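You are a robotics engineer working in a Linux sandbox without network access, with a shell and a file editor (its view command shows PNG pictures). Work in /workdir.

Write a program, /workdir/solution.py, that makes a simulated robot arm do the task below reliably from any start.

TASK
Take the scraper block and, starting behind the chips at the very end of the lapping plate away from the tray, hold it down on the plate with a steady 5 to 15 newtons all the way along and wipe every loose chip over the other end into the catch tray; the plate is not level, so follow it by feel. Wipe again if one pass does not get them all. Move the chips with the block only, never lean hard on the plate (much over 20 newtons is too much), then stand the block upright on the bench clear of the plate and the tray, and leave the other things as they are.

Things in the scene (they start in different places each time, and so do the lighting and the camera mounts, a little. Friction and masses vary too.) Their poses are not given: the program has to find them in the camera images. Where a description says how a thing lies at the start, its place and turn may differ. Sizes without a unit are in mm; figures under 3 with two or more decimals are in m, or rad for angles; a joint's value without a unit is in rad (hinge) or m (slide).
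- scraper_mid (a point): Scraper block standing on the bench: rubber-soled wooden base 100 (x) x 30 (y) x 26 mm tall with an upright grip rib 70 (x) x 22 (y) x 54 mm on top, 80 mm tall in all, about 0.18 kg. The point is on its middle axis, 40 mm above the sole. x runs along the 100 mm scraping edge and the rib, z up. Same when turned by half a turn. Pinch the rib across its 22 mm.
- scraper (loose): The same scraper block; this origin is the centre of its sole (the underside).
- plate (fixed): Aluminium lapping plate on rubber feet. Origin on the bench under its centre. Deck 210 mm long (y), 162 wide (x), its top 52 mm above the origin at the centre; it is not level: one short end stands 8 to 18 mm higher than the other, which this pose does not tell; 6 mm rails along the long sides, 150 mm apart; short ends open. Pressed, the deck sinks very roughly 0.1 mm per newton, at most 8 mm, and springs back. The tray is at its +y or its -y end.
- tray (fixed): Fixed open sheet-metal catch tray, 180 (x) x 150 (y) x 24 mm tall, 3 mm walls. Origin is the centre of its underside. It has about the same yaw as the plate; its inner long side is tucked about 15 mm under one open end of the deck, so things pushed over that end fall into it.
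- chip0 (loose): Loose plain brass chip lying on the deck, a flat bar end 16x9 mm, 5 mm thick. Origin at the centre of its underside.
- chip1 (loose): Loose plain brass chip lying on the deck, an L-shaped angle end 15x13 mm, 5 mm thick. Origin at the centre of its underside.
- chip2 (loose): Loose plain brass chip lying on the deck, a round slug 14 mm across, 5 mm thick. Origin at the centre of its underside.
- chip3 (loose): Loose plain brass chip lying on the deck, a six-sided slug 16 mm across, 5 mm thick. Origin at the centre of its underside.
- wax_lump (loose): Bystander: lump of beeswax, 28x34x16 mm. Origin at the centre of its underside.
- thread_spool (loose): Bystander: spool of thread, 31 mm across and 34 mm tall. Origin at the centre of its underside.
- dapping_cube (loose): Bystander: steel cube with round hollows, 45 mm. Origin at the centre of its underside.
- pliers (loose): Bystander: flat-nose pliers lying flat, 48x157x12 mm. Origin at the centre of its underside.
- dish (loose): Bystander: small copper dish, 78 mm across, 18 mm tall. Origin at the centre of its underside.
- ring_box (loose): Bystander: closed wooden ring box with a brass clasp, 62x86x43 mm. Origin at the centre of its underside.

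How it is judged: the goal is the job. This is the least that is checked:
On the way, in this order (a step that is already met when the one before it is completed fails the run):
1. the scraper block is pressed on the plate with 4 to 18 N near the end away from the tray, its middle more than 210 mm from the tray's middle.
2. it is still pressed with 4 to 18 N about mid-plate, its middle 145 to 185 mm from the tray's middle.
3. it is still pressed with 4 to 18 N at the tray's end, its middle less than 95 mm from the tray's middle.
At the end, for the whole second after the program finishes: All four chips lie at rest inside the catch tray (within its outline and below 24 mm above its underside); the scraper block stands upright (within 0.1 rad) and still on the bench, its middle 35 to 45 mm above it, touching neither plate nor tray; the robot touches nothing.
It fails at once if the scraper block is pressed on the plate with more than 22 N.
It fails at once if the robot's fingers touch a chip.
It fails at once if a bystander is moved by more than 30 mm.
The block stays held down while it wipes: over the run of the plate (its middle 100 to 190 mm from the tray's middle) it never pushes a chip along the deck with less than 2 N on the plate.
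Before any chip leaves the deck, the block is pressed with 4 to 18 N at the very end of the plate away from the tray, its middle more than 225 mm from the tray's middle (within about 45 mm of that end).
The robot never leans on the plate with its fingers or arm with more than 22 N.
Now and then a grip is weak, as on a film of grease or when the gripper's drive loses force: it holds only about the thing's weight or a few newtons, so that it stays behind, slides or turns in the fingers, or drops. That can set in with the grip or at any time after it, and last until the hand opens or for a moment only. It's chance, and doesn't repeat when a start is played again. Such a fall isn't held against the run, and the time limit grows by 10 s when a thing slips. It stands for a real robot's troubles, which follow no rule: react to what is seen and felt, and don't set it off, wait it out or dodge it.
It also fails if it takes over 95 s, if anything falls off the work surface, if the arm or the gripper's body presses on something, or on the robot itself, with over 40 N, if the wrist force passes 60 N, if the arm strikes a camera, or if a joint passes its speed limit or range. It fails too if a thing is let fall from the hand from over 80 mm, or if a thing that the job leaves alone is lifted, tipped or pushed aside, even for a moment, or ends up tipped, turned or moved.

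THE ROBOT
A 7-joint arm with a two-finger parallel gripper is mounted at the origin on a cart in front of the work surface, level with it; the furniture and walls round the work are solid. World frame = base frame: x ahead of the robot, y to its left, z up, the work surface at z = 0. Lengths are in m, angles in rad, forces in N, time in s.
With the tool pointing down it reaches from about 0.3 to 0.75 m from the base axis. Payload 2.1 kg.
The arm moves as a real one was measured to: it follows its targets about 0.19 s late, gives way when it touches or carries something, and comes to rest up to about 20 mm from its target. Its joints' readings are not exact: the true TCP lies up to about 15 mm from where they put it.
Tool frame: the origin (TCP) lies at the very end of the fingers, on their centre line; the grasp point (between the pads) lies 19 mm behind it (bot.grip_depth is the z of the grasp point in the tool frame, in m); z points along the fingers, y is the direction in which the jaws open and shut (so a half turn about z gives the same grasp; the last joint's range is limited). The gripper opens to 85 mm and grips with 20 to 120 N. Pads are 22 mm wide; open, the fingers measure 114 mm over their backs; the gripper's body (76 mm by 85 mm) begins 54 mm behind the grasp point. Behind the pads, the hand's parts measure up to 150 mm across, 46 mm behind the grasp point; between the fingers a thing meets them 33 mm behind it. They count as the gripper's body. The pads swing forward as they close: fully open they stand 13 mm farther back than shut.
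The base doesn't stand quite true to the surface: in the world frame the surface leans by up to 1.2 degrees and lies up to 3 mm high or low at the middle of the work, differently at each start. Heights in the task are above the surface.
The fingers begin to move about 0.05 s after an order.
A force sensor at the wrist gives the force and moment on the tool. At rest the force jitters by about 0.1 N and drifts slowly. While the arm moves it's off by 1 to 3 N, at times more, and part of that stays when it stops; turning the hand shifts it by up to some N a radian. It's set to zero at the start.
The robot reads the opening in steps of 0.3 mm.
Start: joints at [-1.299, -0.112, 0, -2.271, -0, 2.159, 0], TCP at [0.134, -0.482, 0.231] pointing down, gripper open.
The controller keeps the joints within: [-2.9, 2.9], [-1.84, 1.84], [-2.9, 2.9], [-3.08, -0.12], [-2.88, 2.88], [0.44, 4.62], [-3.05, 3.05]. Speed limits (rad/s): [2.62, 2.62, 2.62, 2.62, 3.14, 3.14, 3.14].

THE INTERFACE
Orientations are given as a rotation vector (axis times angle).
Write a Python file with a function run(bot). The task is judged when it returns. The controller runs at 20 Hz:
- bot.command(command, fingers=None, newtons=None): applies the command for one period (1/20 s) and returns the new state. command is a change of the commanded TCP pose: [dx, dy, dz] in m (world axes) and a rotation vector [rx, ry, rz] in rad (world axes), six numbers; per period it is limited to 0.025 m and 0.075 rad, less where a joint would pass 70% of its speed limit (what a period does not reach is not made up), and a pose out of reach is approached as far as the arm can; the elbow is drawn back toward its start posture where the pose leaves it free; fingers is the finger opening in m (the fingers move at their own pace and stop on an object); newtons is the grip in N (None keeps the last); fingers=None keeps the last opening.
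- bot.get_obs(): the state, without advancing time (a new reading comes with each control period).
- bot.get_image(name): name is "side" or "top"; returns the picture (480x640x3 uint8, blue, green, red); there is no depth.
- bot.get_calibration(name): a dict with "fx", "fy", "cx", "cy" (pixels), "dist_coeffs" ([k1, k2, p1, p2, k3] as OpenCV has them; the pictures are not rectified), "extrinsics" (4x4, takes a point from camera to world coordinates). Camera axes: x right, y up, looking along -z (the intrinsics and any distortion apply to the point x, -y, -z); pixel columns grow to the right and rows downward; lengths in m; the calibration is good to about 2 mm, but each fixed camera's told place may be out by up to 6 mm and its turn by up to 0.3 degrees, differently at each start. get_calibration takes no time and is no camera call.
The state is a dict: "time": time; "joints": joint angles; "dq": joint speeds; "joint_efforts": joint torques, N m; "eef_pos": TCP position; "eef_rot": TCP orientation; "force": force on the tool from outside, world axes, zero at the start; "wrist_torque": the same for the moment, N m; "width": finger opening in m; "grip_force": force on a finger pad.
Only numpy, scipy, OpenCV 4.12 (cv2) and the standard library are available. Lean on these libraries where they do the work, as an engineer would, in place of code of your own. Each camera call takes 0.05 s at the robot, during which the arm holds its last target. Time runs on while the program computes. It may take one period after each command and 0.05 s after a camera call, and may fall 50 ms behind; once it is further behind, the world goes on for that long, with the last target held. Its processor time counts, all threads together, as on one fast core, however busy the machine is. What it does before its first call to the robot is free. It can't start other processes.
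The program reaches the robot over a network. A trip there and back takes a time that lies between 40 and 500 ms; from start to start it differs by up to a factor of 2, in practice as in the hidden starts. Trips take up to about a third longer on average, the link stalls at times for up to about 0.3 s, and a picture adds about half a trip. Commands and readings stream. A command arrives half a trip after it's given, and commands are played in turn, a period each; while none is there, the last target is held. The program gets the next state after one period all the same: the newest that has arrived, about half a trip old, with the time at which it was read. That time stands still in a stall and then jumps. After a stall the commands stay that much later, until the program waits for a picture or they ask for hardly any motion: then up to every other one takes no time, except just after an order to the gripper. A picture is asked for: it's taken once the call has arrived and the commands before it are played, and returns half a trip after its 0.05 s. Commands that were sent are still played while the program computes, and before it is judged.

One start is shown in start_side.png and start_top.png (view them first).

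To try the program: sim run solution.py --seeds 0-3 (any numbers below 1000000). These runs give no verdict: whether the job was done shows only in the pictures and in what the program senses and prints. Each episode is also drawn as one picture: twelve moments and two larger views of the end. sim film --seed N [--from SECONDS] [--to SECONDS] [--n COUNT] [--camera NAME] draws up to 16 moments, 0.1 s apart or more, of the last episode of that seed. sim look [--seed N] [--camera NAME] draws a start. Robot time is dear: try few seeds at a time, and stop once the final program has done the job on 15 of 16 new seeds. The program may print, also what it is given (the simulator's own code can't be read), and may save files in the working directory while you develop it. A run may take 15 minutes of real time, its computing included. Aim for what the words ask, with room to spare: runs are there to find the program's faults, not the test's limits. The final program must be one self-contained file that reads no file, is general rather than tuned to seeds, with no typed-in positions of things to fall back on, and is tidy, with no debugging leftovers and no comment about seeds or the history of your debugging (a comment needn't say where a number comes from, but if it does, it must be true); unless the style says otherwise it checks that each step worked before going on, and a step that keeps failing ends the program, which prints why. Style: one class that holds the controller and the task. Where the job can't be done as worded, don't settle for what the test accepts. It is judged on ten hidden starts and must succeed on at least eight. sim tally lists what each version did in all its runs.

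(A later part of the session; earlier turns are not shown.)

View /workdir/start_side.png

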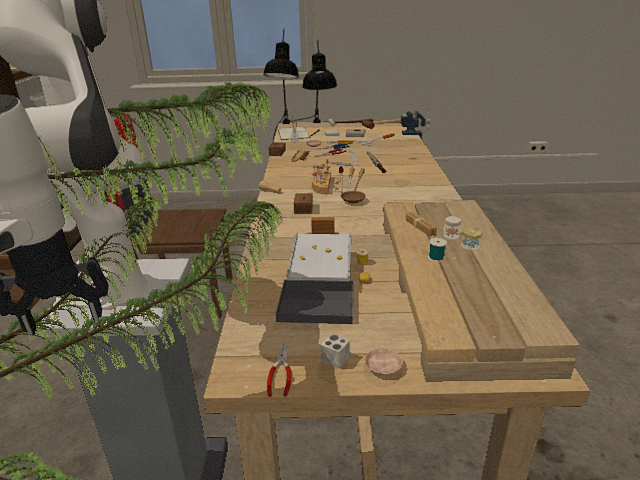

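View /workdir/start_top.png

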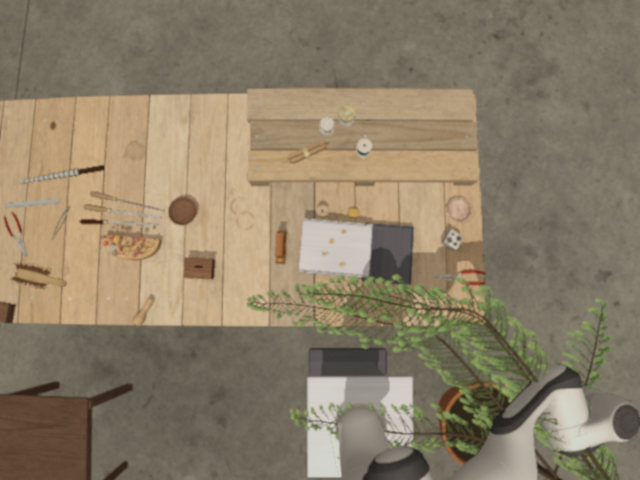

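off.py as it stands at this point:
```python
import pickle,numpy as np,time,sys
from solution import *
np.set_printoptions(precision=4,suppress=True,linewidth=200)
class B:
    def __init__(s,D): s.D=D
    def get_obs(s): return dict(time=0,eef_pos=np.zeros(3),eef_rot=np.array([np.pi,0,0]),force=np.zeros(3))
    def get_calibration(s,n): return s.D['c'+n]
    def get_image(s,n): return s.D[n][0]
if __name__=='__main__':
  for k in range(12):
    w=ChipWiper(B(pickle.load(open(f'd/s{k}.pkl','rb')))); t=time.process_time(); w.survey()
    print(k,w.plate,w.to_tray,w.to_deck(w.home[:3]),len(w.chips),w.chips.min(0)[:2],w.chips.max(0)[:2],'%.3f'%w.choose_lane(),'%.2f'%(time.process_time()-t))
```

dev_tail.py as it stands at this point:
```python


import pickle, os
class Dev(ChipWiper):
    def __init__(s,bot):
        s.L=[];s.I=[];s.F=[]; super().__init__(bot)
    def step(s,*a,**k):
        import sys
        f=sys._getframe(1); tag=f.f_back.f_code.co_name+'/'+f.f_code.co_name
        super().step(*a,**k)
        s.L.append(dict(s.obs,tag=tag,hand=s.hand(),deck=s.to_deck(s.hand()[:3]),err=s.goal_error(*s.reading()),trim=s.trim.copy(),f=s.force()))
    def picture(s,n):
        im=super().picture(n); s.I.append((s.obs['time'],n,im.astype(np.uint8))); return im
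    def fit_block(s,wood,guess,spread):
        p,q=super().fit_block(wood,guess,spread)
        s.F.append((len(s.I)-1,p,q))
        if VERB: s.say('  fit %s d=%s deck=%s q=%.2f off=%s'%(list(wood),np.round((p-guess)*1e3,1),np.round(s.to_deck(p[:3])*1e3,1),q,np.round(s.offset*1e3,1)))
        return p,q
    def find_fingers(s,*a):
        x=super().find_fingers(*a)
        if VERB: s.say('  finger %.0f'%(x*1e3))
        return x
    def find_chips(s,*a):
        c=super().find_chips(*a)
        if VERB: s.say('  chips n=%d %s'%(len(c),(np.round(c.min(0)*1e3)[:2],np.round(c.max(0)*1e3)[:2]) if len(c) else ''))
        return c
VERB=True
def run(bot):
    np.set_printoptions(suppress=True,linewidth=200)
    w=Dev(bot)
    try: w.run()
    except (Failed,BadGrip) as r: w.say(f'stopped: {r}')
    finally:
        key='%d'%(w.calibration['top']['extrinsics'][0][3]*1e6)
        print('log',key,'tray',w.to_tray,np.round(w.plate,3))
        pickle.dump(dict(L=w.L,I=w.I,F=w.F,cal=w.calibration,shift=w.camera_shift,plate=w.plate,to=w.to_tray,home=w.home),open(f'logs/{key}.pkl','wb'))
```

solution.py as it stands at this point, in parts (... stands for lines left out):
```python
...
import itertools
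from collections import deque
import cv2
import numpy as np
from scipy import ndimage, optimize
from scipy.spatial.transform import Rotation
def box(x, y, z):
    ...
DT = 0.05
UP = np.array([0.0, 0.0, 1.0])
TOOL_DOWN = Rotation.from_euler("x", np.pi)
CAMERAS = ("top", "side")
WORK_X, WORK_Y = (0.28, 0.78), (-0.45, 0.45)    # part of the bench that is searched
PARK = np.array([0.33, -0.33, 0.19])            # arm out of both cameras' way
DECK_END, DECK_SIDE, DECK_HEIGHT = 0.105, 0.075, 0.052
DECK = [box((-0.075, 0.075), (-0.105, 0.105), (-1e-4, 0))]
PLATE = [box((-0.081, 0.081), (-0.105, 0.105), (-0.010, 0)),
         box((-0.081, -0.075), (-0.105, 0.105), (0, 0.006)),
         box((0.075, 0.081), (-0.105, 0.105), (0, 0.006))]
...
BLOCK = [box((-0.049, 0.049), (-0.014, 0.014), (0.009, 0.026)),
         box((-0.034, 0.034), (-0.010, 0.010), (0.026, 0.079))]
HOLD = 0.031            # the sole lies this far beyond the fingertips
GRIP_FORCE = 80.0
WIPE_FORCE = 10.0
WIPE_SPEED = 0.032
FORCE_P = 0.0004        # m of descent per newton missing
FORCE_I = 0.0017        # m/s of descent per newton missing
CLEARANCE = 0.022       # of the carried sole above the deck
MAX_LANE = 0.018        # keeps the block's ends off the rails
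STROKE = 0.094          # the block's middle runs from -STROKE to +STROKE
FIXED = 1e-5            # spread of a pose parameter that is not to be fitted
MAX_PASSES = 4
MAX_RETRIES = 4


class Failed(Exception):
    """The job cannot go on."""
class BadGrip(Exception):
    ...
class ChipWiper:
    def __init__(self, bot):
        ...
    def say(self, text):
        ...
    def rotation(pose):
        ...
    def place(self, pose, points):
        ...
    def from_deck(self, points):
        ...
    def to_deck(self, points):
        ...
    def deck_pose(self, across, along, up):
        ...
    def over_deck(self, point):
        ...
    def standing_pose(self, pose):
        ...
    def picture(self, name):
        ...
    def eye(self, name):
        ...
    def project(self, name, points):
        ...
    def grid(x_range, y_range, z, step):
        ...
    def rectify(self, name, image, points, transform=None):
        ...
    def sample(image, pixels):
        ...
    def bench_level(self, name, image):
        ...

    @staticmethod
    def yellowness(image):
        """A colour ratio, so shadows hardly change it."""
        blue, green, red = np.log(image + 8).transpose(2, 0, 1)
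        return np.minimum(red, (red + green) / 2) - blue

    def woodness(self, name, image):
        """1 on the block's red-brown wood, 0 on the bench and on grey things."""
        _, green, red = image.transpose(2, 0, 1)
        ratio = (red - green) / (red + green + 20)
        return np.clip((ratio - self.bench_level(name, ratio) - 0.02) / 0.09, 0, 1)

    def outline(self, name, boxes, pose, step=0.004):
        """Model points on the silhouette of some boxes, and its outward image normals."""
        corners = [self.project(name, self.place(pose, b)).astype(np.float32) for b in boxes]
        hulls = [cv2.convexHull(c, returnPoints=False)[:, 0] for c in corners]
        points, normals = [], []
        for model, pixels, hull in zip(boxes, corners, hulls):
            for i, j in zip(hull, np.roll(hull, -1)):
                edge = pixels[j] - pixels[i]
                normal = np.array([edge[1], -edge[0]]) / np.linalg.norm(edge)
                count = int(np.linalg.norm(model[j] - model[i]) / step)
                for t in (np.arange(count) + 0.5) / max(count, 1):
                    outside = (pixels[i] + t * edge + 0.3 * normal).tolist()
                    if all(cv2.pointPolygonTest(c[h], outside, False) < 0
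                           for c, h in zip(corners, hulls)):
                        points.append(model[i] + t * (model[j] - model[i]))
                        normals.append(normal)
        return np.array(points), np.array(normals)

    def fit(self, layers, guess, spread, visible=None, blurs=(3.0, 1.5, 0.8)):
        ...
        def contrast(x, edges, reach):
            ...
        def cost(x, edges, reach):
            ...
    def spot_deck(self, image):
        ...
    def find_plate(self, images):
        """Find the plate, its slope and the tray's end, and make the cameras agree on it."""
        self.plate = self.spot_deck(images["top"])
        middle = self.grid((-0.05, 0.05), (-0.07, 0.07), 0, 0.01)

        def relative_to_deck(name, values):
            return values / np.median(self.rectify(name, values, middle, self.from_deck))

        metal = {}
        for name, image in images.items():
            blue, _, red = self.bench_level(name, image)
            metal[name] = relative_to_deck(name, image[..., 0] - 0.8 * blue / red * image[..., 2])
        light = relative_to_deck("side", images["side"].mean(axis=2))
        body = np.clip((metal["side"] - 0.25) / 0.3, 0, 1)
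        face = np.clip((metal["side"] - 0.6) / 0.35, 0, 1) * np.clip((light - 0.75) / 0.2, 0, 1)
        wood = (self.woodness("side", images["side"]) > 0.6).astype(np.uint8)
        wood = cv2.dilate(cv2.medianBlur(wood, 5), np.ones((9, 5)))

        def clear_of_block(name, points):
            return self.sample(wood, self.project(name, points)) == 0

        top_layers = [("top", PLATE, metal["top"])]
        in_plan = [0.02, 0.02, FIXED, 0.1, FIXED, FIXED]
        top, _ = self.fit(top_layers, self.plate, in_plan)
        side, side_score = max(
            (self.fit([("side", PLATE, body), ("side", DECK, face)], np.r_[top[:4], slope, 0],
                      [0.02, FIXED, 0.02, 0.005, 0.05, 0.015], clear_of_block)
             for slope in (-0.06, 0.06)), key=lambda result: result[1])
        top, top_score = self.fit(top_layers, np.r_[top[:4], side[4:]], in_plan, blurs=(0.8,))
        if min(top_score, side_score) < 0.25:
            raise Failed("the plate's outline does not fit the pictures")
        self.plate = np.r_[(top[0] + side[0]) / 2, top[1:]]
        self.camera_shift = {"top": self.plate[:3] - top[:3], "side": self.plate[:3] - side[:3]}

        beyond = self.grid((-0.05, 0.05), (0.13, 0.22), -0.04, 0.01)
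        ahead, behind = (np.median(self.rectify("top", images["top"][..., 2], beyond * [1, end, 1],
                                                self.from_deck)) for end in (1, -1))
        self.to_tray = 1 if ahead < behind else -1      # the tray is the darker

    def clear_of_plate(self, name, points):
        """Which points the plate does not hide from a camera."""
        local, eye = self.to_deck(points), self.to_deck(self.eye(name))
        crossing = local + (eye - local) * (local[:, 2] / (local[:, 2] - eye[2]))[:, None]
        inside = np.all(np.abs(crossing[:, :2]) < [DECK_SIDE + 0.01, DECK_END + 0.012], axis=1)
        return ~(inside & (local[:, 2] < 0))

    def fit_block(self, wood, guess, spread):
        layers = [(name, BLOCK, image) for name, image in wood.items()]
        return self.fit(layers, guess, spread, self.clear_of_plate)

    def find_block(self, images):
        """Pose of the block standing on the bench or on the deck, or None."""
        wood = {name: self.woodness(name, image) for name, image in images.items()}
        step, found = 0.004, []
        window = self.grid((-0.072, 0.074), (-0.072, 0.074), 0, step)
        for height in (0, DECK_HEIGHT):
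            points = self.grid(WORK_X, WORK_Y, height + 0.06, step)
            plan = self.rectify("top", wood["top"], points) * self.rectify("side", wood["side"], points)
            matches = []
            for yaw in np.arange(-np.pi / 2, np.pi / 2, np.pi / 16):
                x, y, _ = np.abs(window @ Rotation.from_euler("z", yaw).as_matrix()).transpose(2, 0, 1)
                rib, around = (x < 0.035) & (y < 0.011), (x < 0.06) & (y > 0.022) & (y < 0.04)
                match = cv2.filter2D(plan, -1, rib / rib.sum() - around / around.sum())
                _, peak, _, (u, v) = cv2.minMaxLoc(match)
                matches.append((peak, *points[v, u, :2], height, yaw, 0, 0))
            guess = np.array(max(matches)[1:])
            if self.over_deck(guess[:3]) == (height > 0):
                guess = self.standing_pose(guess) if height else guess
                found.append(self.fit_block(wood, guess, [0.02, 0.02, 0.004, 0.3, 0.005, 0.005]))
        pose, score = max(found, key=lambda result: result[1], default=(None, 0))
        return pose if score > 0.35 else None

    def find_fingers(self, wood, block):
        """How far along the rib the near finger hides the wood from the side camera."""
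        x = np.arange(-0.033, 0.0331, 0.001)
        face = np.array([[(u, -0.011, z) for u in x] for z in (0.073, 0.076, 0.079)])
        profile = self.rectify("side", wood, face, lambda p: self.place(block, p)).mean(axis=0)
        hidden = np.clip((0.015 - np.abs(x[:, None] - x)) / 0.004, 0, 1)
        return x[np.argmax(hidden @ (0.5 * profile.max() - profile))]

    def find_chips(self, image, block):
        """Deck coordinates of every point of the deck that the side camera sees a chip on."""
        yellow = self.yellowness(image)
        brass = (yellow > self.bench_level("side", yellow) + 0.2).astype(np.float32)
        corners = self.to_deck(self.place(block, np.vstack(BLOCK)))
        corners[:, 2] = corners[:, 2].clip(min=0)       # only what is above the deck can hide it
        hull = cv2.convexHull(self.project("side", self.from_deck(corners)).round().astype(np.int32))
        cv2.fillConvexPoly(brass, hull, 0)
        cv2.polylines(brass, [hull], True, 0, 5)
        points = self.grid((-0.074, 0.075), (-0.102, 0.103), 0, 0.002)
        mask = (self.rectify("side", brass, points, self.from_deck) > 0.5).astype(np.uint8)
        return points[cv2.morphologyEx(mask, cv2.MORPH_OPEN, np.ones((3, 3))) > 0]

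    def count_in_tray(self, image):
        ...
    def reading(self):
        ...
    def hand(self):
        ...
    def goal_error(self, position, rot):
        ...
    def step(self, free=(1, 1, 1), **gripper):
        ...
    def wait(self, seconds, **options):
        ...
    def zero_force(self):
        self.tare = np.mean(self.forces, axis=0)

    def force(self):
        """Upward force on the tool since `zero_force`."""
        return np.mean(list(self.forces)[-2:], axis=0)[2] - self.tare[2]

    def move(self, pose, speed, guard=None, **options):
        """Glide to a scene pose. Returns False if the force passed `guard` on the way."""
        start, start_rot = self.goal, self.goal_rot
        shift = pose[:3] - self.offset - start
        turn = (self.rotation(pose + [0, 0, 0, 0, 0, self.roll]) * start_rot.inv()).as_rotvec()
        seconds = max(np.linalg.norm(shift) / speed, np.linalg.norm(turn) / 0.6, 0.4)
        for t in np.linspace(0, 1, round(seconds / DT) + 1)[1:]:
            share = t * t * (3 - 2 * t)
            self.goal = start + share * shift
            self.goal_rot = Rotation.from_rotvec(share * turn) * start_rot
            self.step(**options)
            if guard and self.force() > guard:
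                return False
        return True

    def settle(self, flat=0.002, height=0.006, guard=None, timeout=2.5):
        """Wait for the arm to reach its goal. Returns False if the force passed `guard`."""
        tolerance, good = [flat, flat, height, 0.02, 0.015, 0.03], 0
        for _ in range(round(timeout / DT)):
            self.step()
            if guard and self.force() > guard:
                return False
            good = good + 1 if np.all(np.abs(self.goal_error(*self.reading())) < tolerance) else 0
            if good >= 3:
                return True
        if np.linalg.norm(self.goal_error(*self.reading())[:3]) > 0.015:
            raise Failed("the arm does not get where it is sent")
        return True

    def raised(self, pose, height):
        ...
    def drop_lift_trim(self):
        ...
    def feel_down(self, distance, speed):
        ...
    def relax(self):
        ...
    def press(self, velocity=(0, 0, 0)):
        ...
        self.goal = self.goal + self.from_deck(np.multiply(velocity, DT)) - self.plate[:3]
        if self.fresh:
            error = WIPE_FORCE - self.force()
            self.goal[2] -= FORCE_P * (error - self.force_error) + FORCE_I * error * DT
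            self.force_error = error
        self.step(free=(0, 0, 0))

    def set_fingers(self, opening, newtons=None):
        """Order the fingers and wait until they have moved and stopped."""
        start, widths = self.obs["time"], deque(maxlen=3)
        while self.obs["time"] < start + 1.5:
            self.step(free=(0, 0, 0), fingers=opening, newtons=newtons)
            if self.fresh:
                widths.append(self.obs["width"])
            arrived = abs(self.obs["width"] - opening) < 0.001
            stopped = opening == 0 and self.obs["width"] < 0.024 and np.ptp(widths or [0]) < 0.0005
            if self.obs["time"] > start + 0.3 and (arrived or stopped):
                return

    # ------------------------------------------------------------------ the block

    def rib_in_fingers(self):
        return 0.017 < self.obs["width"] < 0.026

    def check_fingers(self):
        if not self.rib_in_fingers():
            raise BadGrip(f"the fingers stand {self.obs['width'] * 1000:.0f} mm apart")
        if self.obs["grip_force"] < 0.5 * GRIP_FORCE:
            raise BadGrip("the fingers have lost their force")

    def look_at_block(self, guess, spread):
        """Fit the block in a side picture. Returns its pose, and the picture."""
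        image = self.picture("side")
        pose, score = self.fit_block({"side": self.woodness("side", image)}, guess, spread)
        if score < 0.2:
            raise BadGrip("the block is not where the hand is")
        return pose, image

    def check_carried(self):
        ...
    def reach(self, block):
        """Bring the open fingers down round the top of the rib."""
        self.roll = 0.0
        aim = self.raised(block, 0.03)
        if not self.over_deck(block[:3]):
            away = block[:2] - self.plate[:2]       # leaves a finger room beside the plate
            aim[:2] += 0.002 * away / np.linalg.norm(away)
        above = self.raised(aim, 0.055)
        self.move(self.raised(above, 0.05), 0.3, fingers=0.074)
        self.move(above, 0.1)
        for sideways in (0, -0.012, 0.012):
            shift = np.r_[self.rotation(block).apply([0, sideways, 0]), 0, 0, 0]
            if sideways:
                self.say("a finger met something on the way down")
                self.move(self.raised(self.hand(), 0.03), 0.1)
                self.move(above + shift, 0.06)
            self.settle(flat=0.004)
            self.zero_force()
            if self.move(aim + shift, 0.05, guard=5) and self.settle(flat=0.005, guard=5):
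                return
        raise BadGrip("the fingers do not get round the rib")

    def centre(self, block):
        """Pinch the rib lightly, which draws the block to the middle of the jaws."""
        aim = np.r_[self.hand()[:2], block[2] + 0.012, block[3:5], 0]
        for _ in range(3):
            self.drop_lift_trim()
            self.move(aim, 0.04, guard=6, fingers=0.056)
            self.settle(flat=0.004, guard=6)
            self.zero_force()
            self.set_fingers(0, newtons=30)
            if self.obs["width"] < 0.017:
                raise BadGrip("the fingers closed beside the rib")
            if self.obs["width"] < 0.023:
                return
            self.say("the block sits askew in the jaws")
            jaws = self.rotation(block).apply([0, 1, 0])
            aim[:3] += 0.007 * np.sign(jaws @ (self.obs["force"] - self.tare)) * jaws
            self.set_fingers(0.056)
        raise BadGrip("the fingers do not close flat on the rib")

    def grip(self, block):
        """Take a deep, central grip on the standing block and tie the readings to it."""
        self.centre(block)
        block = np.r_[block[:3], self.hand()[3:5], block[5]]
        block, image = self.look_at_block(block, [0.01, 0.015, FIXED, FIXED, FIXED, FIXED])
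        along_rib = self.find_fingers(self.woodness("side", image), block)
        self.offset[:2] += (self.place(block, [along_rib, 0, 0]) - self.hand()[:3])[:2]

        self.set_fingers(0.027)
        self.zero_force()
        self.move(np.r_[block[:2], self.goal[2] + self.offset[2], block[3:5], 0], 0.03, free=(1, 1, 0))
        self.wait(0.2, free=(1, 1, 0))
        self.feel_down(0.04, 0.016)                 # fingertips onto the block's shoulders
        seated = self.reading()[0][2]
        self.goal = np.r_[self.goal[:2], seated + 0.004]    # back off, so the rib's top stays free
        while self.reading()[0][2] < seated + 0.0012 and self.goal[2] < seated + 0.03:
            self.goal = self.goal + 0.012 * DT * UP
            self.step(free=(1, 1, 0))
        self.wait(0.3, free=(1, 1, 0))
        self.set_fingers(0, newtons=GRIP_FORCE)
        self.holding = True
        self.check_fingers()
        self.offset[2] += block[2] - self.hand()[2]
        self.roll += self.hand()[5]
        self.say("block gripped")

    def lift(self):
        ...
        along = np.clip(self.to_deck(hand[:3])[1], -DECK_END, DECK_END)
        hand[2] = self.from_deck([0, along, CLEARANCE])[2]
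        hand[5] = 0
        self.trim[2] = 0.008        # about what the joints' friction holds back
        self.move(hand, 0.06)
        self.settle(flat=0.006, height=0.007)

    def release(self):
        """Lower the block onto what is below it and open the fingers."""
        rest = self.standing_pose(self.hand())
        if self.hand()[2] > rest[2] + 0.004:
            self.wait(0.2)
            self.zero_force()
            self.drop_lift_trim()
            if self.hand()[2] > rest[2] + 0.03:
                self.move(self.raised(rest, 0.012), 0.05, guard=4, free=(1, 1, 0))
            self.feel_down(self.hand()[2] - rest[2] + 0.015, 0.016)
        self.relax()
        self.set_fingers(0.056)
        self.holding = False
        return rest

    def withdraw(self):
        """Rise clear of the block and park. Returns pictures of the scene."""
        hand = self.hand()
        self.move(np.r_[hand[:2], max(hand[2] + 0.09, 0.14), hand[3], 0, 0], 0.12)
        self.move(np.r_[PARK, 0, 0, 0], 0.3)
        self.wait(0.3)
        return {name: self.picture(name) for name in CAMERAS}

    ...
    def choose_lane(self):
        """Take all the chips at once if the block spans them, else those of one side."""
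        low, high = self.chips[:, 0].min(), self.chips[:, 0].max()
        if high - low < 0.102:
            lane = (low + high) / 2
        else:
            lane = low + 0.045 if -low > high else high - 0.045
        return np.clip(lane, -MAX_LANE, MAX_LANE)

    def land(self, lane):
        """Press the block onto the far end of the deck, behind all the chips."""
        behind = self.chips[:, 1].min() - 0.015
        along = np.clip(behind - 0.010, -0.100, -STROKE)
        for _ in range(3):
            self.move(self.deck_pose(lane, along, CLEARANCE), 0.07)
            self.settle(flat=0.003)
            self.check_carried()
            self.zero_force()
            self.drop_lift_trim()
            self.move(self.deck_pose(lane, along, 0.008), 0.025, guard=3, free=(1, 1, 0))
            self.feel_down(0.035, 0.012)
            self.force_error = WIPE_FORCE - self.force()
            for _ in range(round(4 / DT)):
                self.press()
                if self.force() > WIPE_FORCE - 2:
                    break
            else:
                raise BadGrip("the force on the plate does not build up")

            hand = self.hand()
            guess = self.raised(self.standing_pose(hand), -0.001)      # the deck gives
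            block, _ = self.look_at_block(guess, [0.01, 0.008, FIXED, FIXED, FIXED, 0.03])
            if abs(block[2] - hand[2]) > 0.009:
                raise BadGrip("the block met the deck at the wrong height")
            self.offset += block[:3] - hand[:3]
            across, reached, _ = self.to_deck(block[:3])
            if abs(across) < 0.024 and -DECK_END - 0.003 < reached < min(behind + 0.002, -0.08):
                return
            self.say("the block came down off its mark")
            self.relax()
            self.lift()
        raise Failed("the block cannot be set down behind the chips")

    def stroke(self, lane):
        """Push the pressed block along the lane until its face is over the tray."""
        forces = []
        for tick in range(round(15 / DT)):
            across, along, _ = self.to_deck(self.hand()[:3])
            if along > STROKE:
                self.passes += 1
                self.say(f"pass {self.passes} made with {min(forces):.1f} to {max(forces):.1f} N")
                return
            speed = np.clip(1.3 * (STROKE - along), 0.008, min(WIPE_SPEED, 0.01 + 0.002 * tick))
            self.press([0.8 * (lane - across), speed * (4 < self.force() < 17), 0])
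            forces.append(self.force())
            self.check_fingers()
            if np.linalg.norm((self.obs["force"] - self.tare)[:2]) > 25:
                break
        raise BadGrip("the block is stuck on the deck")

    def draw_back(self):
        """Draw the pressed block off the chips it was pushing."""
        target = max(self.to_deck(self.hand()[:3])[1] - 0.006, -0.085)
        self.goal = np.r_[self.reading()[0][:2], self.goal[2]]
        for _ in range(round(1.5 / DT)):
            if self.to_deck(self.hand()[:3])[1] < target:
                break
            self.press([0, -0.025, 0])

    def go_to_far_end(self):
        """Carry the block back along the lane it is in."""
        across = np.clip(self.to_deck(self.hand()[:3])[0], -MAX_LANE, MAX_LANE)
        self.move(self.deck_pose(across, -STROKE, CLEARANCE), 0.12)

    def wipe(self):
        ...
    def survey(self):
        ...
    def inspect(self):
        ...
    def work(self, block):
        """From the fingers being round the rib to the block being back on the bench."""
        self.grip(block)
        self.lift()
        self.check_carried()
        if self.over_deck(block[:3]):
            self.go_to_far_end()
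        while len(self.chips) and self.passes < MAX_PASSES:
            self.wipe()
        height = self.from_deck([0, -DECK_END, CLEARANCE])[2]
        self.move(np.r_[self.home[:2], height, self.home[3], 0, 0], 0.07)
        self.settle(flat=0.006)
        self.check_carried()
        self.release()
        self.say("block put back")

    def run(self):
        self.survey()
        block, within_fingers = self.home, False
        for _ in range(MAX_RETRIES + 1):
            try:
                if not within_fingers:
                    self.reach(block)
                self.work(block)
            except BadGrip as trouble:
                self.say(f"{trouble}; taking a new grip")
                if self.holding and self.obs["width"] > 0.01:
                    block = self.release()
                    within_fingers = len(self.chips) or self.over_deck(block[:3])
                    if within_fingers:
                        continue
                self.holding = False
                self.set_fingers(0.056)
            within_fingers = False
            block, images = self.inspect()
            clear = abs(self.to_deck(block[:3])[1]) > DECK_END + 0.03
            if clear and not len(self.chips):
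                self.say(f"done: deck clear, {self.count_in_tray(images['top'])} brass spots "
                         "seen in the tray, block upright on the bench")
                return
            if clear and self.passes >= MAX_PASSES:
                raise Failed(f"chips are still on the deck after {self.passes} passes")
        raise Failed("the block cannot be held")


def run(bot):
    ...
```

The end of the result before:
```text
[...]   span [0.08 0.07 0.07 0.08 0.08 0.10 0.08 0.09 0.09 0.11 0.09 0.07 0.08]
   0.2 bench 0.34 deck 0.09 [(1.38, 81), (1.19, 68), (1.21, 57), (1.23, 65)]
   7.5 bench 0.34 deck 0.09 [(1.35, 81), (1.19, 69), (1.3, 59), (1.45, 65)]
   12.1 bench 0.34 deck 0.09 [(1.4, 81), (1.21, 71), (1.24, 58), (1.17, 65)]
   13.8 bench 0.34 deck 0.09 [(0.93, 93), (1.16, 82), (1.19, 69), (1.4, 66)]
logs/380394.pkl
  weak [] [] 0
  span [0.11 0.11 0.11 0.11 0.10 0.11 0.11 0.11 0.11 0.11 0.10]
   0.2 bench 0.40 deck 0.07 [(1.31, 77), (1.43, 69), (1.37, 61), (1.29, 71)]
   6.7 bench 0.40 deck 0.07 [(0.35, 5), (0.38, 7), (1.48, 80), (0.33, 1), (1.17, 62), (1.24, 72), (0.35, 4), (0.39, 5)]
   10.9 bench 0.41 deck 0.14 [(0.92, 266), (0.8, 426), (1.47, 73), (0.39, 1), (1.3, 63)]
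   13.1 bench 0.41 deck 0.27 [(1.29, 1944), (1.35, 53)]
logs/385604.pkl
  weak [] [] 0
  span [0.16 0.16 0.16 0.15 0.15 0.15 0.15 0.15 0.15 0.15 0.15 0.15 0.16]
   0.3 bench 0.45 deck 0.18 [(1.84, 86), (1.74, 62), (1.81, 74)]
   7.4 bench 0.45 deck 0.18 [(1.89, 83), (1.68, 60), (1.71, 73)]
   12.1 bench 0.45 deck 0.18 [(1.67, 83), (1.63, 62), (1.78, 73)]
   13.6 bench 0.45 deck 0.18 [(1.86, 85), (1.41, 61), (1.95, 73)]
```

```bash
cd /workdir; python3 - <<'E'
s=open('solution.py').read()
def rep(a,b):
    global s
    assert s.count(a)==1,a
    s=s.replace(a,b)
def between(a,b,new):
    global s
    i=s.index(a); j=s.index(b,i); s=s[:i]+new+s[j:]
between('    def woodness','    def outline','''    def redness(self, name, image):
        """How much redder than the bench each pixel is: about 0.1 on the block's wood."""
        _, green, red = image.transpose(2, 0, 1)
        ratio = (red - green) / (red + green + 20)
        return np.clip(ratio - self.bench_level(name, ratio), 0, 0.2)

''')
rep('(self.woodness("side", images["side"]) > 0.6)','(self.redness("side", images["side"]) > 0.05)')
between('    def fit_block','        return self.fit(layers','''    def fit_block(self, redness, guess, spread):
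        """Fit the block to some cameras' redness, scaled to the block's own, which glare lowers."""
        rib = self.place(guess, np.mgrid[-0.03:0.03:15j, 0:0:1j, 0.04:0.075:8j].reshape(3, -1).T)
        layers = []
        for name, image in redness.items():
            level = max(np.percentile(self.sample(image, self.project(name, rib)), 80), 0.05)
            layers.append((name, BLOCK, np.clip((image / level - 0.15) / 0.7, 0, 1)))
''')
rep('''        wood = {name: self.woodness(name, image) for name, image in images.items()}
''','''        red = {name: self.redness(name, image) for name, image in images.items()}
''')
rep('''            plan = self.rectify("top", wood["top"], points) * self.rectify("side", wood["side"], points)
''','''            plan = np.prod([self.rectify(name, red[name], points).clip(0.02, 0.1) - 0.02
                            for name in CAMERAS], axis=0)
''')
rep("self.fit_block(wood, guess, [0.02","self.fit_block(red, guess, [0.02")
rep("def find_fingers(self, wood, block)","def find_fingers(self, image, block)")
rep('''        profile = self.rectify("side", wood, face, lambda p: self.place(block, p)).mean(axis=0)
''','''        profile = self.rectify("side", self.redness("side", image), face,
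                               lambda points: self.place(block, points)).mean(axis=0)
''')
rep("(0.5 * profile.max() - profile)","(0.5 * np.percentile(profile, 85) - profile)")
rep('self.find_fingers(self.woodness("side", image), block)','self.find_fingers(image, block)')
rep('{"side": self.woodness("side", image)}','{"side": self.redness("side", image)}')
rep('''        return points[cv2.morphologyEx(mask, cv2.MORPH_OPEN, np.ones((3, 3))) > 0]
''','''        points = points[cv2.morphologyEx(mask, cv2.MORPH_OPEN, np.ones((3, 3))) > 0]
        sight = self.to_deck(self.eye("side")) - points
        return points + sight * (0.0025 / sight[:, 2:])     # at half a chip's height
''')
rep("0.5 * GRIP_FORCE","0.8 * GRIP_FORCE")
between('        if high - low < 0.102:','        return np.clip(lane','''        if high - low < 0.084:
            lane = np.clip(0, high - 0.042, low + 0.042)
        elif high - low < 0.102:
            lane = (low + high) / 2
        else:
            lane = low + 0.044 if -low > high else high - 0.044
''')
rep('''    def land(self, lane):''','''    def behind_chips(self):
        """The place along the deck at which the block's face would meet the first chip."""
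        return self.chips[:, 1].min(initial=DECK_END) - 0.015

    def land(self, lane):''')
rep('''        behind = self.chips[:, 1].min() - 0.015
        along = np.clip(behind - 0.010, -0.100, -STROKE)''','''        behind = self.behind_chips()
        along = np.clip(behind - 0.007, -0.099, -STROKE)''')
rep("min(behind + 0.002, -0.08)","min(behind + 0.003, -0.085)")
rep('''        rest = self.standing_pose(self.hand())
        if self.hand()[2] > rest[2] + 0.004:
''','''        rest = self.standing_pose(self.hand())
        if self.hand()[2] > rest[2] + 0.004:
            if self.over_deck(rest[:3]):            # not on the very edge, nor on a rail
                inner = min(self.behind_chips() - 0.004, -0.088)
                across, along, up = np.clip(self.to_deck(self.hand()[:3]),
                                            [-MAX_LANE, inner, 0], [MAX_LANE, 0.085, 1])
                self.move(self.deck_pose(across, along, up), 0.03, free=(1, 1, 0))
                rest = self.deck_pose(across, along, 0)
''')
rep("target = max(self.to_deck(self.hand()[:3])[1] - 0.006, -0.085)","target = np.clip(self.to_deck(self.hand()[:3])[1] - 0.006, -0.085, 0.08)")
open('solution.py','w').write(s)

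d=open('dev_tail.py').read()
d=d.replace('''        super().step(*a,**k)
''','''        if INJECT and not s.inj and s.holding and INJECT[0](s,tag):
            s.inj=[s.obs['time']]; k=dict(k,fingers=.0235); s.say('  INJECT loosen')
        elif s.inj and len(s.inj)==1:
            if 'fingers' in k: s.inj.append(0)
            elif s.obs['time']>s.inj[0]+INJECT[1]: s.inj.append(0); k=dict(k,fingers=0)
        super().step(*a,**k)
''').replace("s.L=[];","s.inj=None;s.L=[];").replace("VERB=True","VERB=True\nINJECT=None")
d=d.replace("        print('log',key","""        g=[(round(o['time'],1),round(o['grip_force'])) for o in w.L if o['tag'].split('/')[0] in('lift','land','stroke','go_to_far_end','work','wipe') and 'grip' not in o['tag'] and o['grip_force']<70]
        if g: print('weak',g[0],g[-1],len(g))
        print('offset',np.round(w.offset*1e3),'minq %.2f'%min(q for _,_,q in w.F))
        print('log',key""")
open('dev_tail.py','w').write(d)
E
OMP_NUM_THREADS=1 python3 off.py
cat > inj.sh <<'E'
(cat solution.py dev_tail.py; echo "INJECT=($2)") > dev.py; sim run dev.py --seeds $1
E
sh inj.sh 5 "lambda s,t: t=='lift/move' and s.to_deck(s.hand()[:3])[2]>0.0, 0.6"
sh inj.sh 6 "lambda s,t: t=='stroke/press' and s.to_deck(s.hand()[:3])[1]>0.02, 99"
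sh inj.sh 8 "lambda s,t: t=='go_to_far_end/move' and s.to_deck(s.hand()[:3])[1]<0.06, 0.4"
```

```text
0 [ 0.5525  0.0728  0.052  -0.2929  0.0869 -0.0023] 1 [ 0.0054 -0.1654 -0.0396] 141 [-0.0507 -0.0276] [0.0409 0.0581] -0.005 1.04
1 [0.5344 0.0986 0.052  0.2663 0.0581 0.008 ] -1 [-0.0012 -0.1642 -0.0603] 170 [-0.0549 -0.076 ] [0.0548 0.0237] -0.011 0.89
2 [ 0.5311  0.0864  0.052  -0.2463  0.0846 -0.0132] -1 [ 0.001  -0.1596 -0.0634] 169 [-0.0547 -0.0301] [0.0509 0.0277] -0.011 0.78
3 [ 0.5203  0.075   0.052   0.0604  0.0377 -0.0087] 1 [-0.0064 -0.1656 -0.0459] 163 [-0.0481 -0.0201] [0.0535 0.0417] 0.003 0.86
4 [ 0.5289  0.0951  0.052  -0.2572  0.0648 -0.0055] 1 [ 0.0019 -0.1643 -0.041 ] 146 [-0.0468 -0.0316] [0.0568 0.0421] 0.013 0.92
5 [ 0.5659  0.126   0.052  -0.1331  0.0603 -0.0088] 1 [ 0.0065 -0.1648 -0.046 ] 184 [-0.0493 -0.0382] [0.0484 0.0356] -0.000 0.79
6 [ 0.5402  0.0935  0.052  -0.0676  0.0828  0.0031] -1 [ 0.0025 -0.1629 -0.0663] 138 [-0.0536 -0.0361] [0.0481 0.0098] -0.003 0.84
7 [ 0.5453  0.1392  0.052  -0.1613  0.066  -0.0172] -1 [ 0.003  -0.1595 -0.0597] 152 [-0.0511 -0.0454] [0.0525 0.0303] 0.008 0.77
8 [0.5324 0.1456 0.052  0.1706 0.0764 0.0074] 1 [-0.0001 -0.168  -0.0393] 143 [-0.0505 -0.0198] [0.0532 0.022 ] 0.009 0.93
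9 [0.5865 0.1636 0.052  0.1607 0.0681 0.0166] -1 [ 0.0043 -0.1638 -0.0637] 151 [-0.0467 -0.0637] [0.055  0.0021] 0.004 0.78
10 [ 0.5623  0.0799  0.052  -0.214   0.0725  0.0081] 1 [ 0.0062 -0.1639 -0.0409] 128 [-0.049   0.0041] [0.0486 0.042 ] -0.000 0.93
11 [ 0.5173  0.1032  0.052  -0.2802  0.0451  0.0036] 1 [ 0.0004 -0.167  -0.044 ] 152 [-0.0606 -0.002 ] [0.047  0.0299] -0.017 0.86
seed 5: ran (43.54 s, 0.92 s of it while the program computed)
  peaks (forces smoothed over 0.04 s; joint_speed as a share of its limit): {'wrist_N': 20.79, 'joint_speed': 0.33}
  printed:
      0.2 s    fit ['top', 'side'] d=[ 2.9 -5.1 -4.1 36.   6.3  0.2] deck=[   6.1 -164.7  -46.4] q=0.67 off=[0. 0. 0.]
      0.2 s    chips n=171 (array([-49., -38.]), array([48., 34.]))
      6.4 s    fit ['side'] d=[ 0.6  1.2 -0.  -0.  -0.  -0. ] deck=[   6.5 -163.5  -46.5] q=0.59 off=[0. 0. 0.]
      6.4 s    finger -13
      9.4 s  block gripped
     10.4 s    INJECT loosen
     10.7 s  the fingers have lost their force; taking a new grip
     14.4 s    fit ['side'] d=[-7.3  2.  -0.  -0.  -0.  -0. ] deck=[   6.8 -162.   -46.6] q=0.62 off=[-12.    8.2  -5.3]
     14.4 s    finger 0
     18.2 s  block gripped
     19.7 s    fit ['side'] d=[-2.4 -0.   0.3 -0.  -0.  -5.6] deck=[   8.1 -159.    22.5] q=0.72 off=[-12.8   9.   -6.7]
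     21.0 s    fit ['side'] d=[ -0.5  -0.   -1.4  -0.   -0.  -12. ] deck=[ -0.2 -95.5  18.9] q=0.72 off=[-15.2   9.   -6.7]
     24.0 s    fit ['side'] d=[-0.  -4.8 -0.  -0.  -0.  -4.8] deck=[ -0.6 -99.   -0.7] q=0.71 off=[-15.7   9.   -6.7]
     31.5 s  pass 1 made with 8.1 to 11.2 N
     32.9 s    fit ['side'] d=[-2.6 -0.  -1.7 -0.  -0.   9.9] deck=[ 3.9 98.4 14.4] q=0.64 off=[-15.8   4.   -4.5]
     34.5 s    chips n=0 
     35.9 s    fit ['side'] d=[  3.5  -0.   -0.1  -0.   -0.  -17.2] deck=[   8.3 -155.8   25. ] q=0.66 off=[-18.4   4.   -4.5]
     38.8 s  block put back
     41.9 s    fit ['top', 'side'] d=[ 1.5 -5.8 -4.1 57.2  1.7  0.4] deck=[   3.8 -157.6  -46.9] q=0.67 off=[-14.9   4.   -4.5]
     41.9 s    chips n=0 
     41.9 s  done: deck clear, 4 brass spots seen in the tray, block upright on the bench
    weak (9.5, 14) (10.7, 0) 25
    offset [-15.   4.  -4.] minq 0.59
    log 337440 tray 1 [ 0.566  0.126  0.052 -0.133  0.06  -0.008]
seed 5 drawn, picture: /workdir/pics/film_21_5.png
1 run
seed 6: ran (73.56 s, 1.38 s of it while the program computed)
  peaks (forces smoothed over 0.04 s; joint_speed as a share of its limit): {'wrist_N': 11.29, 'joint_speed': 0.36}
  printed:
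      0.2 s    fit ['top', 'side'] d=[  1.8   2.8  -0.5 100.6  -0.9   2.6] deck=[   2.4 -162.8  -66.2] q=0.72 off=[0. 0. 0.]
      0.2 s    chips n=137 (array([-54., -36.]), array([48., 10.]))
      7.3 s    fit ['side'] d=[0.9 1.  0.  0.  0.  0. ] deck=[   3.2 -163.8  -66.3] q=0.61 off=[0. 0. 0.]
      7.3 s    finger -14
     10.3 s  block gripped
     12.0 s    fit ['side'] d=[-5.4 -0.   0.5 -0.  -0.  -5.8] deck=[   4.  -172.1   13.2] q=0.53 off=[-12.5   1.8  -8.5]
     13.8 s    fit ['side'] d=[ 2.2 -0.  -0.5 -0.  -0.  -8.5] deck=[ -1.4 -93.1  21.8] q=0.61 off=[-17.9   1.8  -8.5]
     16.8 s    fit ['side'] d=[-0.2 -2.3 -0.  -0.  -0.  -5.5] deck=[ -7.3 -89.1  -0.8] q=0.66 off=[-15.7   1.8  -8.5]
     21.5 s    INJECT loosen
     23.2 s  the fingers have lost their force; taking a new grip
     26.6 s    fit ['side'] d=[ 3.4  8.3 -0.  -0.  -0.  -0. ] deck=[-3.5 16.2 -0.7] q=0.72 off=[-15.9  -0.7  -7.4]
     26.6 s    finger 7
     30.4 s  block gripped
     31.5 s    fit ['side'] d=[-2.  -0.  -1.3 -0.  -0.   5.1] deck=[-1.3 13.4 16.5] q=0.71 off=[-6.1  2.4 -6.9]
     33.3 s    fit ['side'] d=[ 0.4 -0.  -2.  -0.  -0.  -9.5] deck=[ -4.5 -96.   21.8] q=0.62 off=[-8.   2.4 -6.9]
     36.3 s    fit ['side'] d=[ -0.1  -4.   -0.   -0.   -0.  -10. ] deck=[ -1.6 -89.5  -0.7] q=0.67 off=[-7.7  2.4 -6.9]
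     43.4 s  pass 1 made with 8.1 to 12.8 N
     45.8 s    fit ['side'] d=[-2.  -0.   3.2 -0.  -0.  13.4] deck=[-1.  91.4 25.6] q=0.70 off=[-7.7 -1.7 -6.6]
     48.1 s    fit ['side'] d=[ 1.5 -0.  -0.9 -0.  -0.  14.6] deck=[ -6.5 -92.7  23.4] q=0.62 off=[-9.7 -1.7 -6.6]
     48.1 s    chips n=23 (array([-64.,  -2.]), array([-58.,   8.]))
     49.8 s    fit ['side'] d=[-0.7 -0.   0.1 -0.  -0.   1.7] deck=[-17.4 -93.2  21.2] q=0.62 off=[-8.2 -1.7 -6.6]
     53.0 s    fit ['side'] d=[ 0.1  0.8 -0.  -0.  -0.   7.5] deck=[-21.5 -91.1  -1.1] q=0.65 off=[-8.9 -1.7 -6.6]
     60.3 s  pass 2 made with 8.1 to 12.4 N
     61.5 s    fit ['side'] d=[ 1.9 -0.   2.  -0.  -0.   2.8] deck=[-14.1  91.3  19.1] q=0.69 off=[-8.8 -1.  -7.1]
     63.5 s    fit ['side'] d=[-1.3 -0.   0.1 -0.  -0.   6.5] deck=[-21.  -93.5  27.2] q=0.62 off=[-7.  -1.  -7.1]
     63.5 s    chips n=0 
     65.0 s    fit ['side'] d=[-1.3 -0.  -1.  -0.  -0.  12.2] deck=[  -3.3 -171.4   15.9] q=0.56 off=[-8.2 -1.  -7.1]
     68.0 s  block put back
     72.0 s    fit ['top', 'side'] d=[  0.1   3.4  -1.  -34.4  -0.4   3.4] deck=[   0.3 -167.3  -67.1] q=0.74 off=[-9.6 -1.  -7.1]
     72.0 s    chips n=0 
     72.0 s  done: deck clear, 4 brass spots seen in the tray, block upright on the bench
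    weak (21.8, 1) (21.8, 1) 1
    offset [-10.  -1.  -7.] minq 0.53
    log 366873 tray -1 [ 0.54   0.094  0.052 -0.068  0.083  0.002]
seed 6 drawn, picture: /workdir/pics/film_22_6.png
1 run
seed 8: ran (35.99 s, 0.92 s of it while the program computed)
  peaks (forces smoothed over 0.04 s; joint_speed as a share of its limit): {'wrist_N': 16.3, 'joint_speed': 0.25}
  printed:
      0.2 s    fit ['top', 'side'] d=[ -0.  -10.5  -0.1   5.4   0.8   2.5] deck=[  -0.1 -167.9  -39.3] q=0.70 off=[0. 0. 0.]
      0.2 s    chips n=147 (array([-50., -20.]), array([51., 22.]))
      7.3 s    fit ['side'] d=[ 0.8 -0.6 -0.  -0.  -0.  -0. ] deck=[   0.6 -168.6  -39.2] q=0.66 off=[0. 0. 0.]
      7.3 s    finger -5
     10.3 s  block gripped
     11.6 s    fit ['side'] d=[-3.7 -0.   1.5 -0.  -0.   3.8] deck=[   4.2 -164.8   26.1] q=0.73 off=[-7.5  4.5 -4. ]
     13.5 s    fit ['side'] d=[-1.2 -0.  -0.3 -0.  -0.   7.5] deck=[  1.  -94.9  21.7] q=0.66 off=[-11.2   4.5  -4. ]
     16.7 s    fit ['side'] d=[ 0.4 -1.9 -0.  -0.  -0.  10. ] deck=[ -3.  -95.8  -0.9] q=0.67 off=[-12.4   4.5  -4. ]
     24.0 s  pass 1 made with 6.7 to 12.7 N
     25.8 s    fit ['side'] d=[-2.8 -0.  -0.9 -0.  -0.  34.9] deck=[-0.8 97.6 18.3] q=0.54 off=[-11.9   2.5  -2.9]
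     26.6 s    INJECT loosen
     27.4 s    chips n=0 
     29.3 s    fit ['side'] d=[  1.5  -0.  -25.1  -0.   -0.  -11.1] deck=[  -3.  -164.9    1.9] q=0.70 off=[-14.7   2.5  -2.9]
     29.3 s  the block has slid 25 mm and turned -0.01 rad; taking a new grip
     34.5 s    fit ['top', 'side'] d=[-1.  -6.5  0.2 36.7  1.9  2.7] deck=[   3.5 -164.5  -39.3] q=0.73 off=[-13.2   2.5  -2.9]
     34.5 s    chips n=0 
     34.5 s  done: deck clear, 2 brass spots seen in the tray, block upright on the bench
    weak (26.7, 0) (27.1, 2) 9
    offset [-13.   2.  -3.] minq 0.54
    log 346510 tray 1 [0.532 0.146 0.052 0.171 0.077 0.008]
seed 8 drawn, picture: /workdir/pics/film_23_8.png
1 run
```

```bash
cd /workdir; python3 - <<'E'
s=open('solution.py').read()
def rep(a,b):
    global s
    assert s.count(a)==1,a
    s=s.replace(a,b)
def between(a,b,new):
    global s
    i=s.index(a); j=s.index(b,i); s=s[:i]+new+s[j:]
between('    def move(self','    def settle','''    def side_force(self):
        return np.linalg.norm((np.mean(self.forces, axis=0) - self.tare)[:2])

    def move(self, pose, speed, stop=None, **options):
        """Glide to a scene pose. Returns False if `stop()` cut the move short."""
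        start, start_rot = self.goal, self.goal_rot
        shift = pose[:3] - self.offset - start
        turn = (self.rotation(pose + [0, 0, 0, 0, 0, self.roll]) * start_rot.inv()).as_rotvec()
        seconds = max(np.linalg.norm(shift) / speed, np.linalg.norm(turn) / 0.6, 0.4)
        for t in np.linspace(0, 1, round(seconds / DT) + 1)[1:]:
            share = t * t * (3 - 2 * t)
            self.goal = start + share * shift
            self.goal_rot = Rotation.from_rotvec(share * turn) * start_rot
            self.step(**options)
            if stop and stop():
                return False
        return True

''')
rep('''    def settle(self, flat=0.002, height=0.006, guard=None, timeout=2.5):
        """Wait for the arm to reach its goal. Returns False if the force passed `guard`."""''','''    def settle(self, flat, height=0.006, stop=None, timeout=2.5):
        """Wait for the arm to reach its goal. Returns False if `stop()` came first."""''')
rep("            if guard and self.force() > guard:","            if stop and stop():")
rep('''    def side_force(self):''','''    def touching(self):
        """Whether something pushes up by more than the sensor errs during a move."""
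        return self.force() > 5

    def side_force(self):''')
rep("            if self.move(aim + shift, 0.05, guard=5) and self.settle(flat=0.005, guard=5):","            if self.move(aim + shift, 0.05, self.touching) and self.settle(0.005, stop=self.touching):")
rep("self.move(aim, 0.04, guard=6, fingers=0.056)\n            self.settle(flat=0.004, guard=6)","self.zero_force()\n            self.move(aim, 0.04, self.touching, fingers=0.056)\n            self.settle(flat=0.004, stop=self.touching)")
rep("0.025, guard=3, free","0.025, self.touching, free")
rep("if np.linalg.norm((self.obs[\"force\"] - self.tare)[:2]) > 25:","if self.side_force() > 22:")
between('    def set_fingers','    # ----','''    def set_fingers(self, opening, newtons=None):
        """Order the fingers and wait until they have got there or rest on something."""
        start, grips = self.obs["time"], deque([0.0], maxlen=3)
        while self.obs["time"] < start + 1.5:
            self.step(free=(0, 0, 0), fingers=opening, newtons=newtons)
            if self.fresh:
                grips.append(self.obs["grip_force"])
            arrived = abs(self.obs["width"] - opening) < 0.001
            blocked = opening == 0 and min(grips) > 1 and np.ptp(grips) < 0.1 * max(grips)
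            if self.obs["time"] > start + 0.3 and (arrived or blocked):
                return

''')
between('    def release(self)','    def withdraw','''    def carry(self, pose, speed):
        """Move the lifted block sideways, giving up if it bumps into something."""
        self.zero_force()
        if not self.move(pose, speed, lambda: self.side_force() > 7):
            self.goal = self.reading()[0]
            raise BadGrip("the carried block met something")

    def safe_stand(self):
        """Where to stand a hanging block: on the deck clear of its edges, or back on the bench."""
        hand = self.hand()
        if not self.over_deck(hand[:3]):
            return self.home if self.to_deck(hand[:3])[1] < 0 else self.standing_pose(hand)
        across, along, _ = self.to_deck(hand[:3])
        inner = min(self.behind_chips() - 0.004, -0.088)
        return self.deck_pose(np.clip(across, -LANDING_LANE, LANDING_LANE),
                              np.clip(along, inner, 0.085), 0)

    def release(self):
        """Stand the block down and open the fingers. Returns where it stands."""
        rest = self.standing_pose(self.hand())
        if self.hand()[2] > rest[2] + 0.004:
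            rest = self.safe_stand()
            self.move(np.r_[rest[:2], self.hand()[2], rest[3:5], 0], 0.05, free=(1, 1, 0))
            self.wait(0.2, free=(1, 1, 0))
            self.zero_force()
            self.drop_lift_trim()
            if not self.over_deck(rest[:3]):
                self.move(np.r_[rest[:3] + 0.012 * UP, rest[3], 0, 0], 0.045, self.touching,
                          free=(1, 1, 0))
            self.feel_down(self.hand()[2] - rest[2] + 0.015, 0.016)
        self.relax()
        self.set_fingers(0.056)
        self.holding = False
        return rest

''')
rep("MAX_LANE = 0.018        # keeps the block's ends off the rails\n","MAX_LANE = 0.018        # keeps the block's ends off the rails\nLANDING_LANE = 0.014    # the same with more to spare, for setting it down\n")
rep('''        behind = self.behind_chips()
''','''        lane = np.clip(lane, -LANDING_LANE, LANDING_LANE)
        behind = self.behind_chips()
''')
rep("self.move(self.deck_pose(lane, along, CLEARANCE), 0.07)","self.carry(self.deck_pose(lane, along, CLEARANCE), 0.07)")
rep("self.move(self.deck_pose(across, -STROKE, CLEARANCE), 0.12)","self.carry(self.deck_pose(across, -STROKE, CLEARANCE), 0.12)")
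rep("self.move(np.r_[self.home[:2], height, self.home[3], 0, 0], 0.07)","self.carry(np.r_[self.home[:2], height, self.home[3], 0, 0], 0.07)")
rep("        forces = []\n","        end = STROKE + 0.005 * (self.chips[:, 1].max() > 0.09)      # a chip left on the brink\n        forces = []\n")
rep("if along > STROKE:","if along > end:")
rep("1.3 * (STROKE - along)","1.3 * (end - along)")
rep("        if self.over_deck(block[:3]):\n            self.go_to_far_end()","        if self.to_deck(block[:3])[1] > -STROKE:\n            self.go_to_far_end()")
rep("clear = abs(self.to_deck(block[:3])[1]) > DECK_END + 0.03","clear = self.to_deck(block[:3])[1] < -DECK_END - 0.03")
open('solution.py','w').write(s)
E
sh inj.sh 9 "lambda s,t: t=='carry/move' and s.to_deck(s.hand()[:3])[1]>-0.155, 0.3"
sh inj.sh 10 "lambda s,t: t=='carry/move' and s.to_deck(s.hand()[:3])[1]>-0.145, 0.8"
```

```text
seed 9: ran (42.71 s, 1.04 s of it while the program computed)
  peaks (forces smoothed over 0.04 s; joint_speed as a share of its limit): {'wrist_N': 42.41, 'joint_speed': 0.39}
  printed:
      0.2 s    fit ['top', 'side'] d=[ -1.2   3.8  -0.6 -70.1   3.9   3.6] deck=[   4.3 -163.8  -63.9] q=0.75 off=[0. 0. 0.]
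      0.2 s    chips n=136 (array([-47., -64.]), array([55., -2.]))
      7.8 s    fit ['side'] d=[ 1.7  5.3 -0.  -0.  -0.  -0. ] deck=[   6.8 -168.7  -64.2] q=0.62 off=[0. 0. 0.]
      7.8 s    finger -11
     10.9 s  block gripped
     12.6 s    fit ['side'] d=[ -7.3  -0.  -21.   -0.   -0.    7.7] deck=[   5.1 -175.9   -7.3] q=0.54 off=[-9.5  4.3 -3.6]
     12.6 s  the block has slid 21 mm and turned 0.01 rad; taking a new grip
     16.7 s    fit ['side'] d=[-0.6  1.7 -0.  -0.  -0.  -0. ] deck=[   4.  -165.5  -64. ] q=0.66 off=[-16.8   4.3  -3.6]
     16.7 s    finger 8
     20.4 s  block gripped
     22.0 s    fit ['side'] d=[-3.1 -0.   2.8 -0.  -0.  27.1] deck=[   2.7 -171.7   17.7] q=0.48 off=[-9.7  3.9 -4.2]
     22.6 s    INJECT loosen
     23.6 s  the fingers stand 0 mm apart; taking a new grip
     27.5 s    fit ['top', 'side'] d=[ -2.6  -1.4   0.5 160.3  -2.3   1.3] deck=[  11.4 -117.1  -59.5] q=0.80 off=[-12.8   3.9  -4.2]
     27.5 s    chips n=135 (array([-47., -64.]), array([55.,  2.]))
     33.3 s  the block sits askew in the jaws
     35.0 s    fit ['side'] d=[ 3.  -6.2 -0.  -0.  -0.  -0. ] deck=[  13.4 -110.5  -59. ] q=0.69 off=[-12.8   3.9  -4.2]
     35.0 s    finger 9
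     37.4 s  block gripped
     41.2 s  stopped: the arm does not get where it is sent
    weak (11.0, 14) (23.6, 0) 23
    offset [ -9.   4. -31.] minq 0.48
    log 355362 tray -1 [0.586 0.164 0.052 0.161 0.068 0.017]
seed 9 drawn, picture: /workdir/pics/film_24_9.png
1 run
seed 10: ran (30.53 s, 0.83 s of it while the program computed)
  peaks (forces smoothed over 0.04 s; joint_speed as a share of its limit): {'wrist_N': 6.72, 'joint_speed': 0.36}
  printed:
      0.2 s    fit ['top', 'side'] d=[ 2.  -4.2 -0.7  9.9  1.9  3.8] deck=[   6.1 -164.   -41. ] q=0.73 off=[0. 0. 0.]
      0.2 s    chips n=137 (array([-49.,   4.]), array([49., 42.]))
      6.7 s    fit ['side'] d=[ 0.3  4.5 -0.  -0.  -0.  -0. ] deck=[   5.5 -159.6  -41.3] q=0.63 off=[0. 0. 0.]
      6.7 s    finger -13
      9.6 s  block gripped
     10.8 s  the fingers stand 0 mm apart; taking a new grip
     13.7 s    fit ['top', 'side'] d=[  -1.9   -0.4   -0.7 -169.     3.1    5.7] deck=[   5.5 -160.3  -41.2] q=0.74 off=[-12.4  12.7  -5.3]
     13.7 s    chips n=141 (array([-49.,   4.]), array([49., 42.]))
     18.8 s    fit ['side'] d=[-0.2 -1.9 -0.  -0.  -0.  -0. ] deck=[   5.7 -162.2  -41.1] q=0.65 off=[-12.4  12.7  -5.3]
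     18.8 s    finger 1
     22.5 s  block gripped
     23.8 s    fit ['side'] d=[-1.9 -0.   0.  -0.  -0.   0.1] deck=[   7.  -158.3   24.1] q=0.70 off=[-11.   12.8  -5.8]
     24.6 s    INJECT loosen
     25.2 s  the fingers have lost their force; taking a new grip
     29.2 s  stopped: nothing met the hand on its way down
    weak (9.7, 17) (25.2, 0) 29
    offset [-13.  13.  -6.] minq 0.63
    log 370709 tray 1 [ 0.562  0.08   0.052 -0.214  0.072  0.008]
seed 10 drawn, picture: /workdir/pics/film_25_10.png
1 run
```

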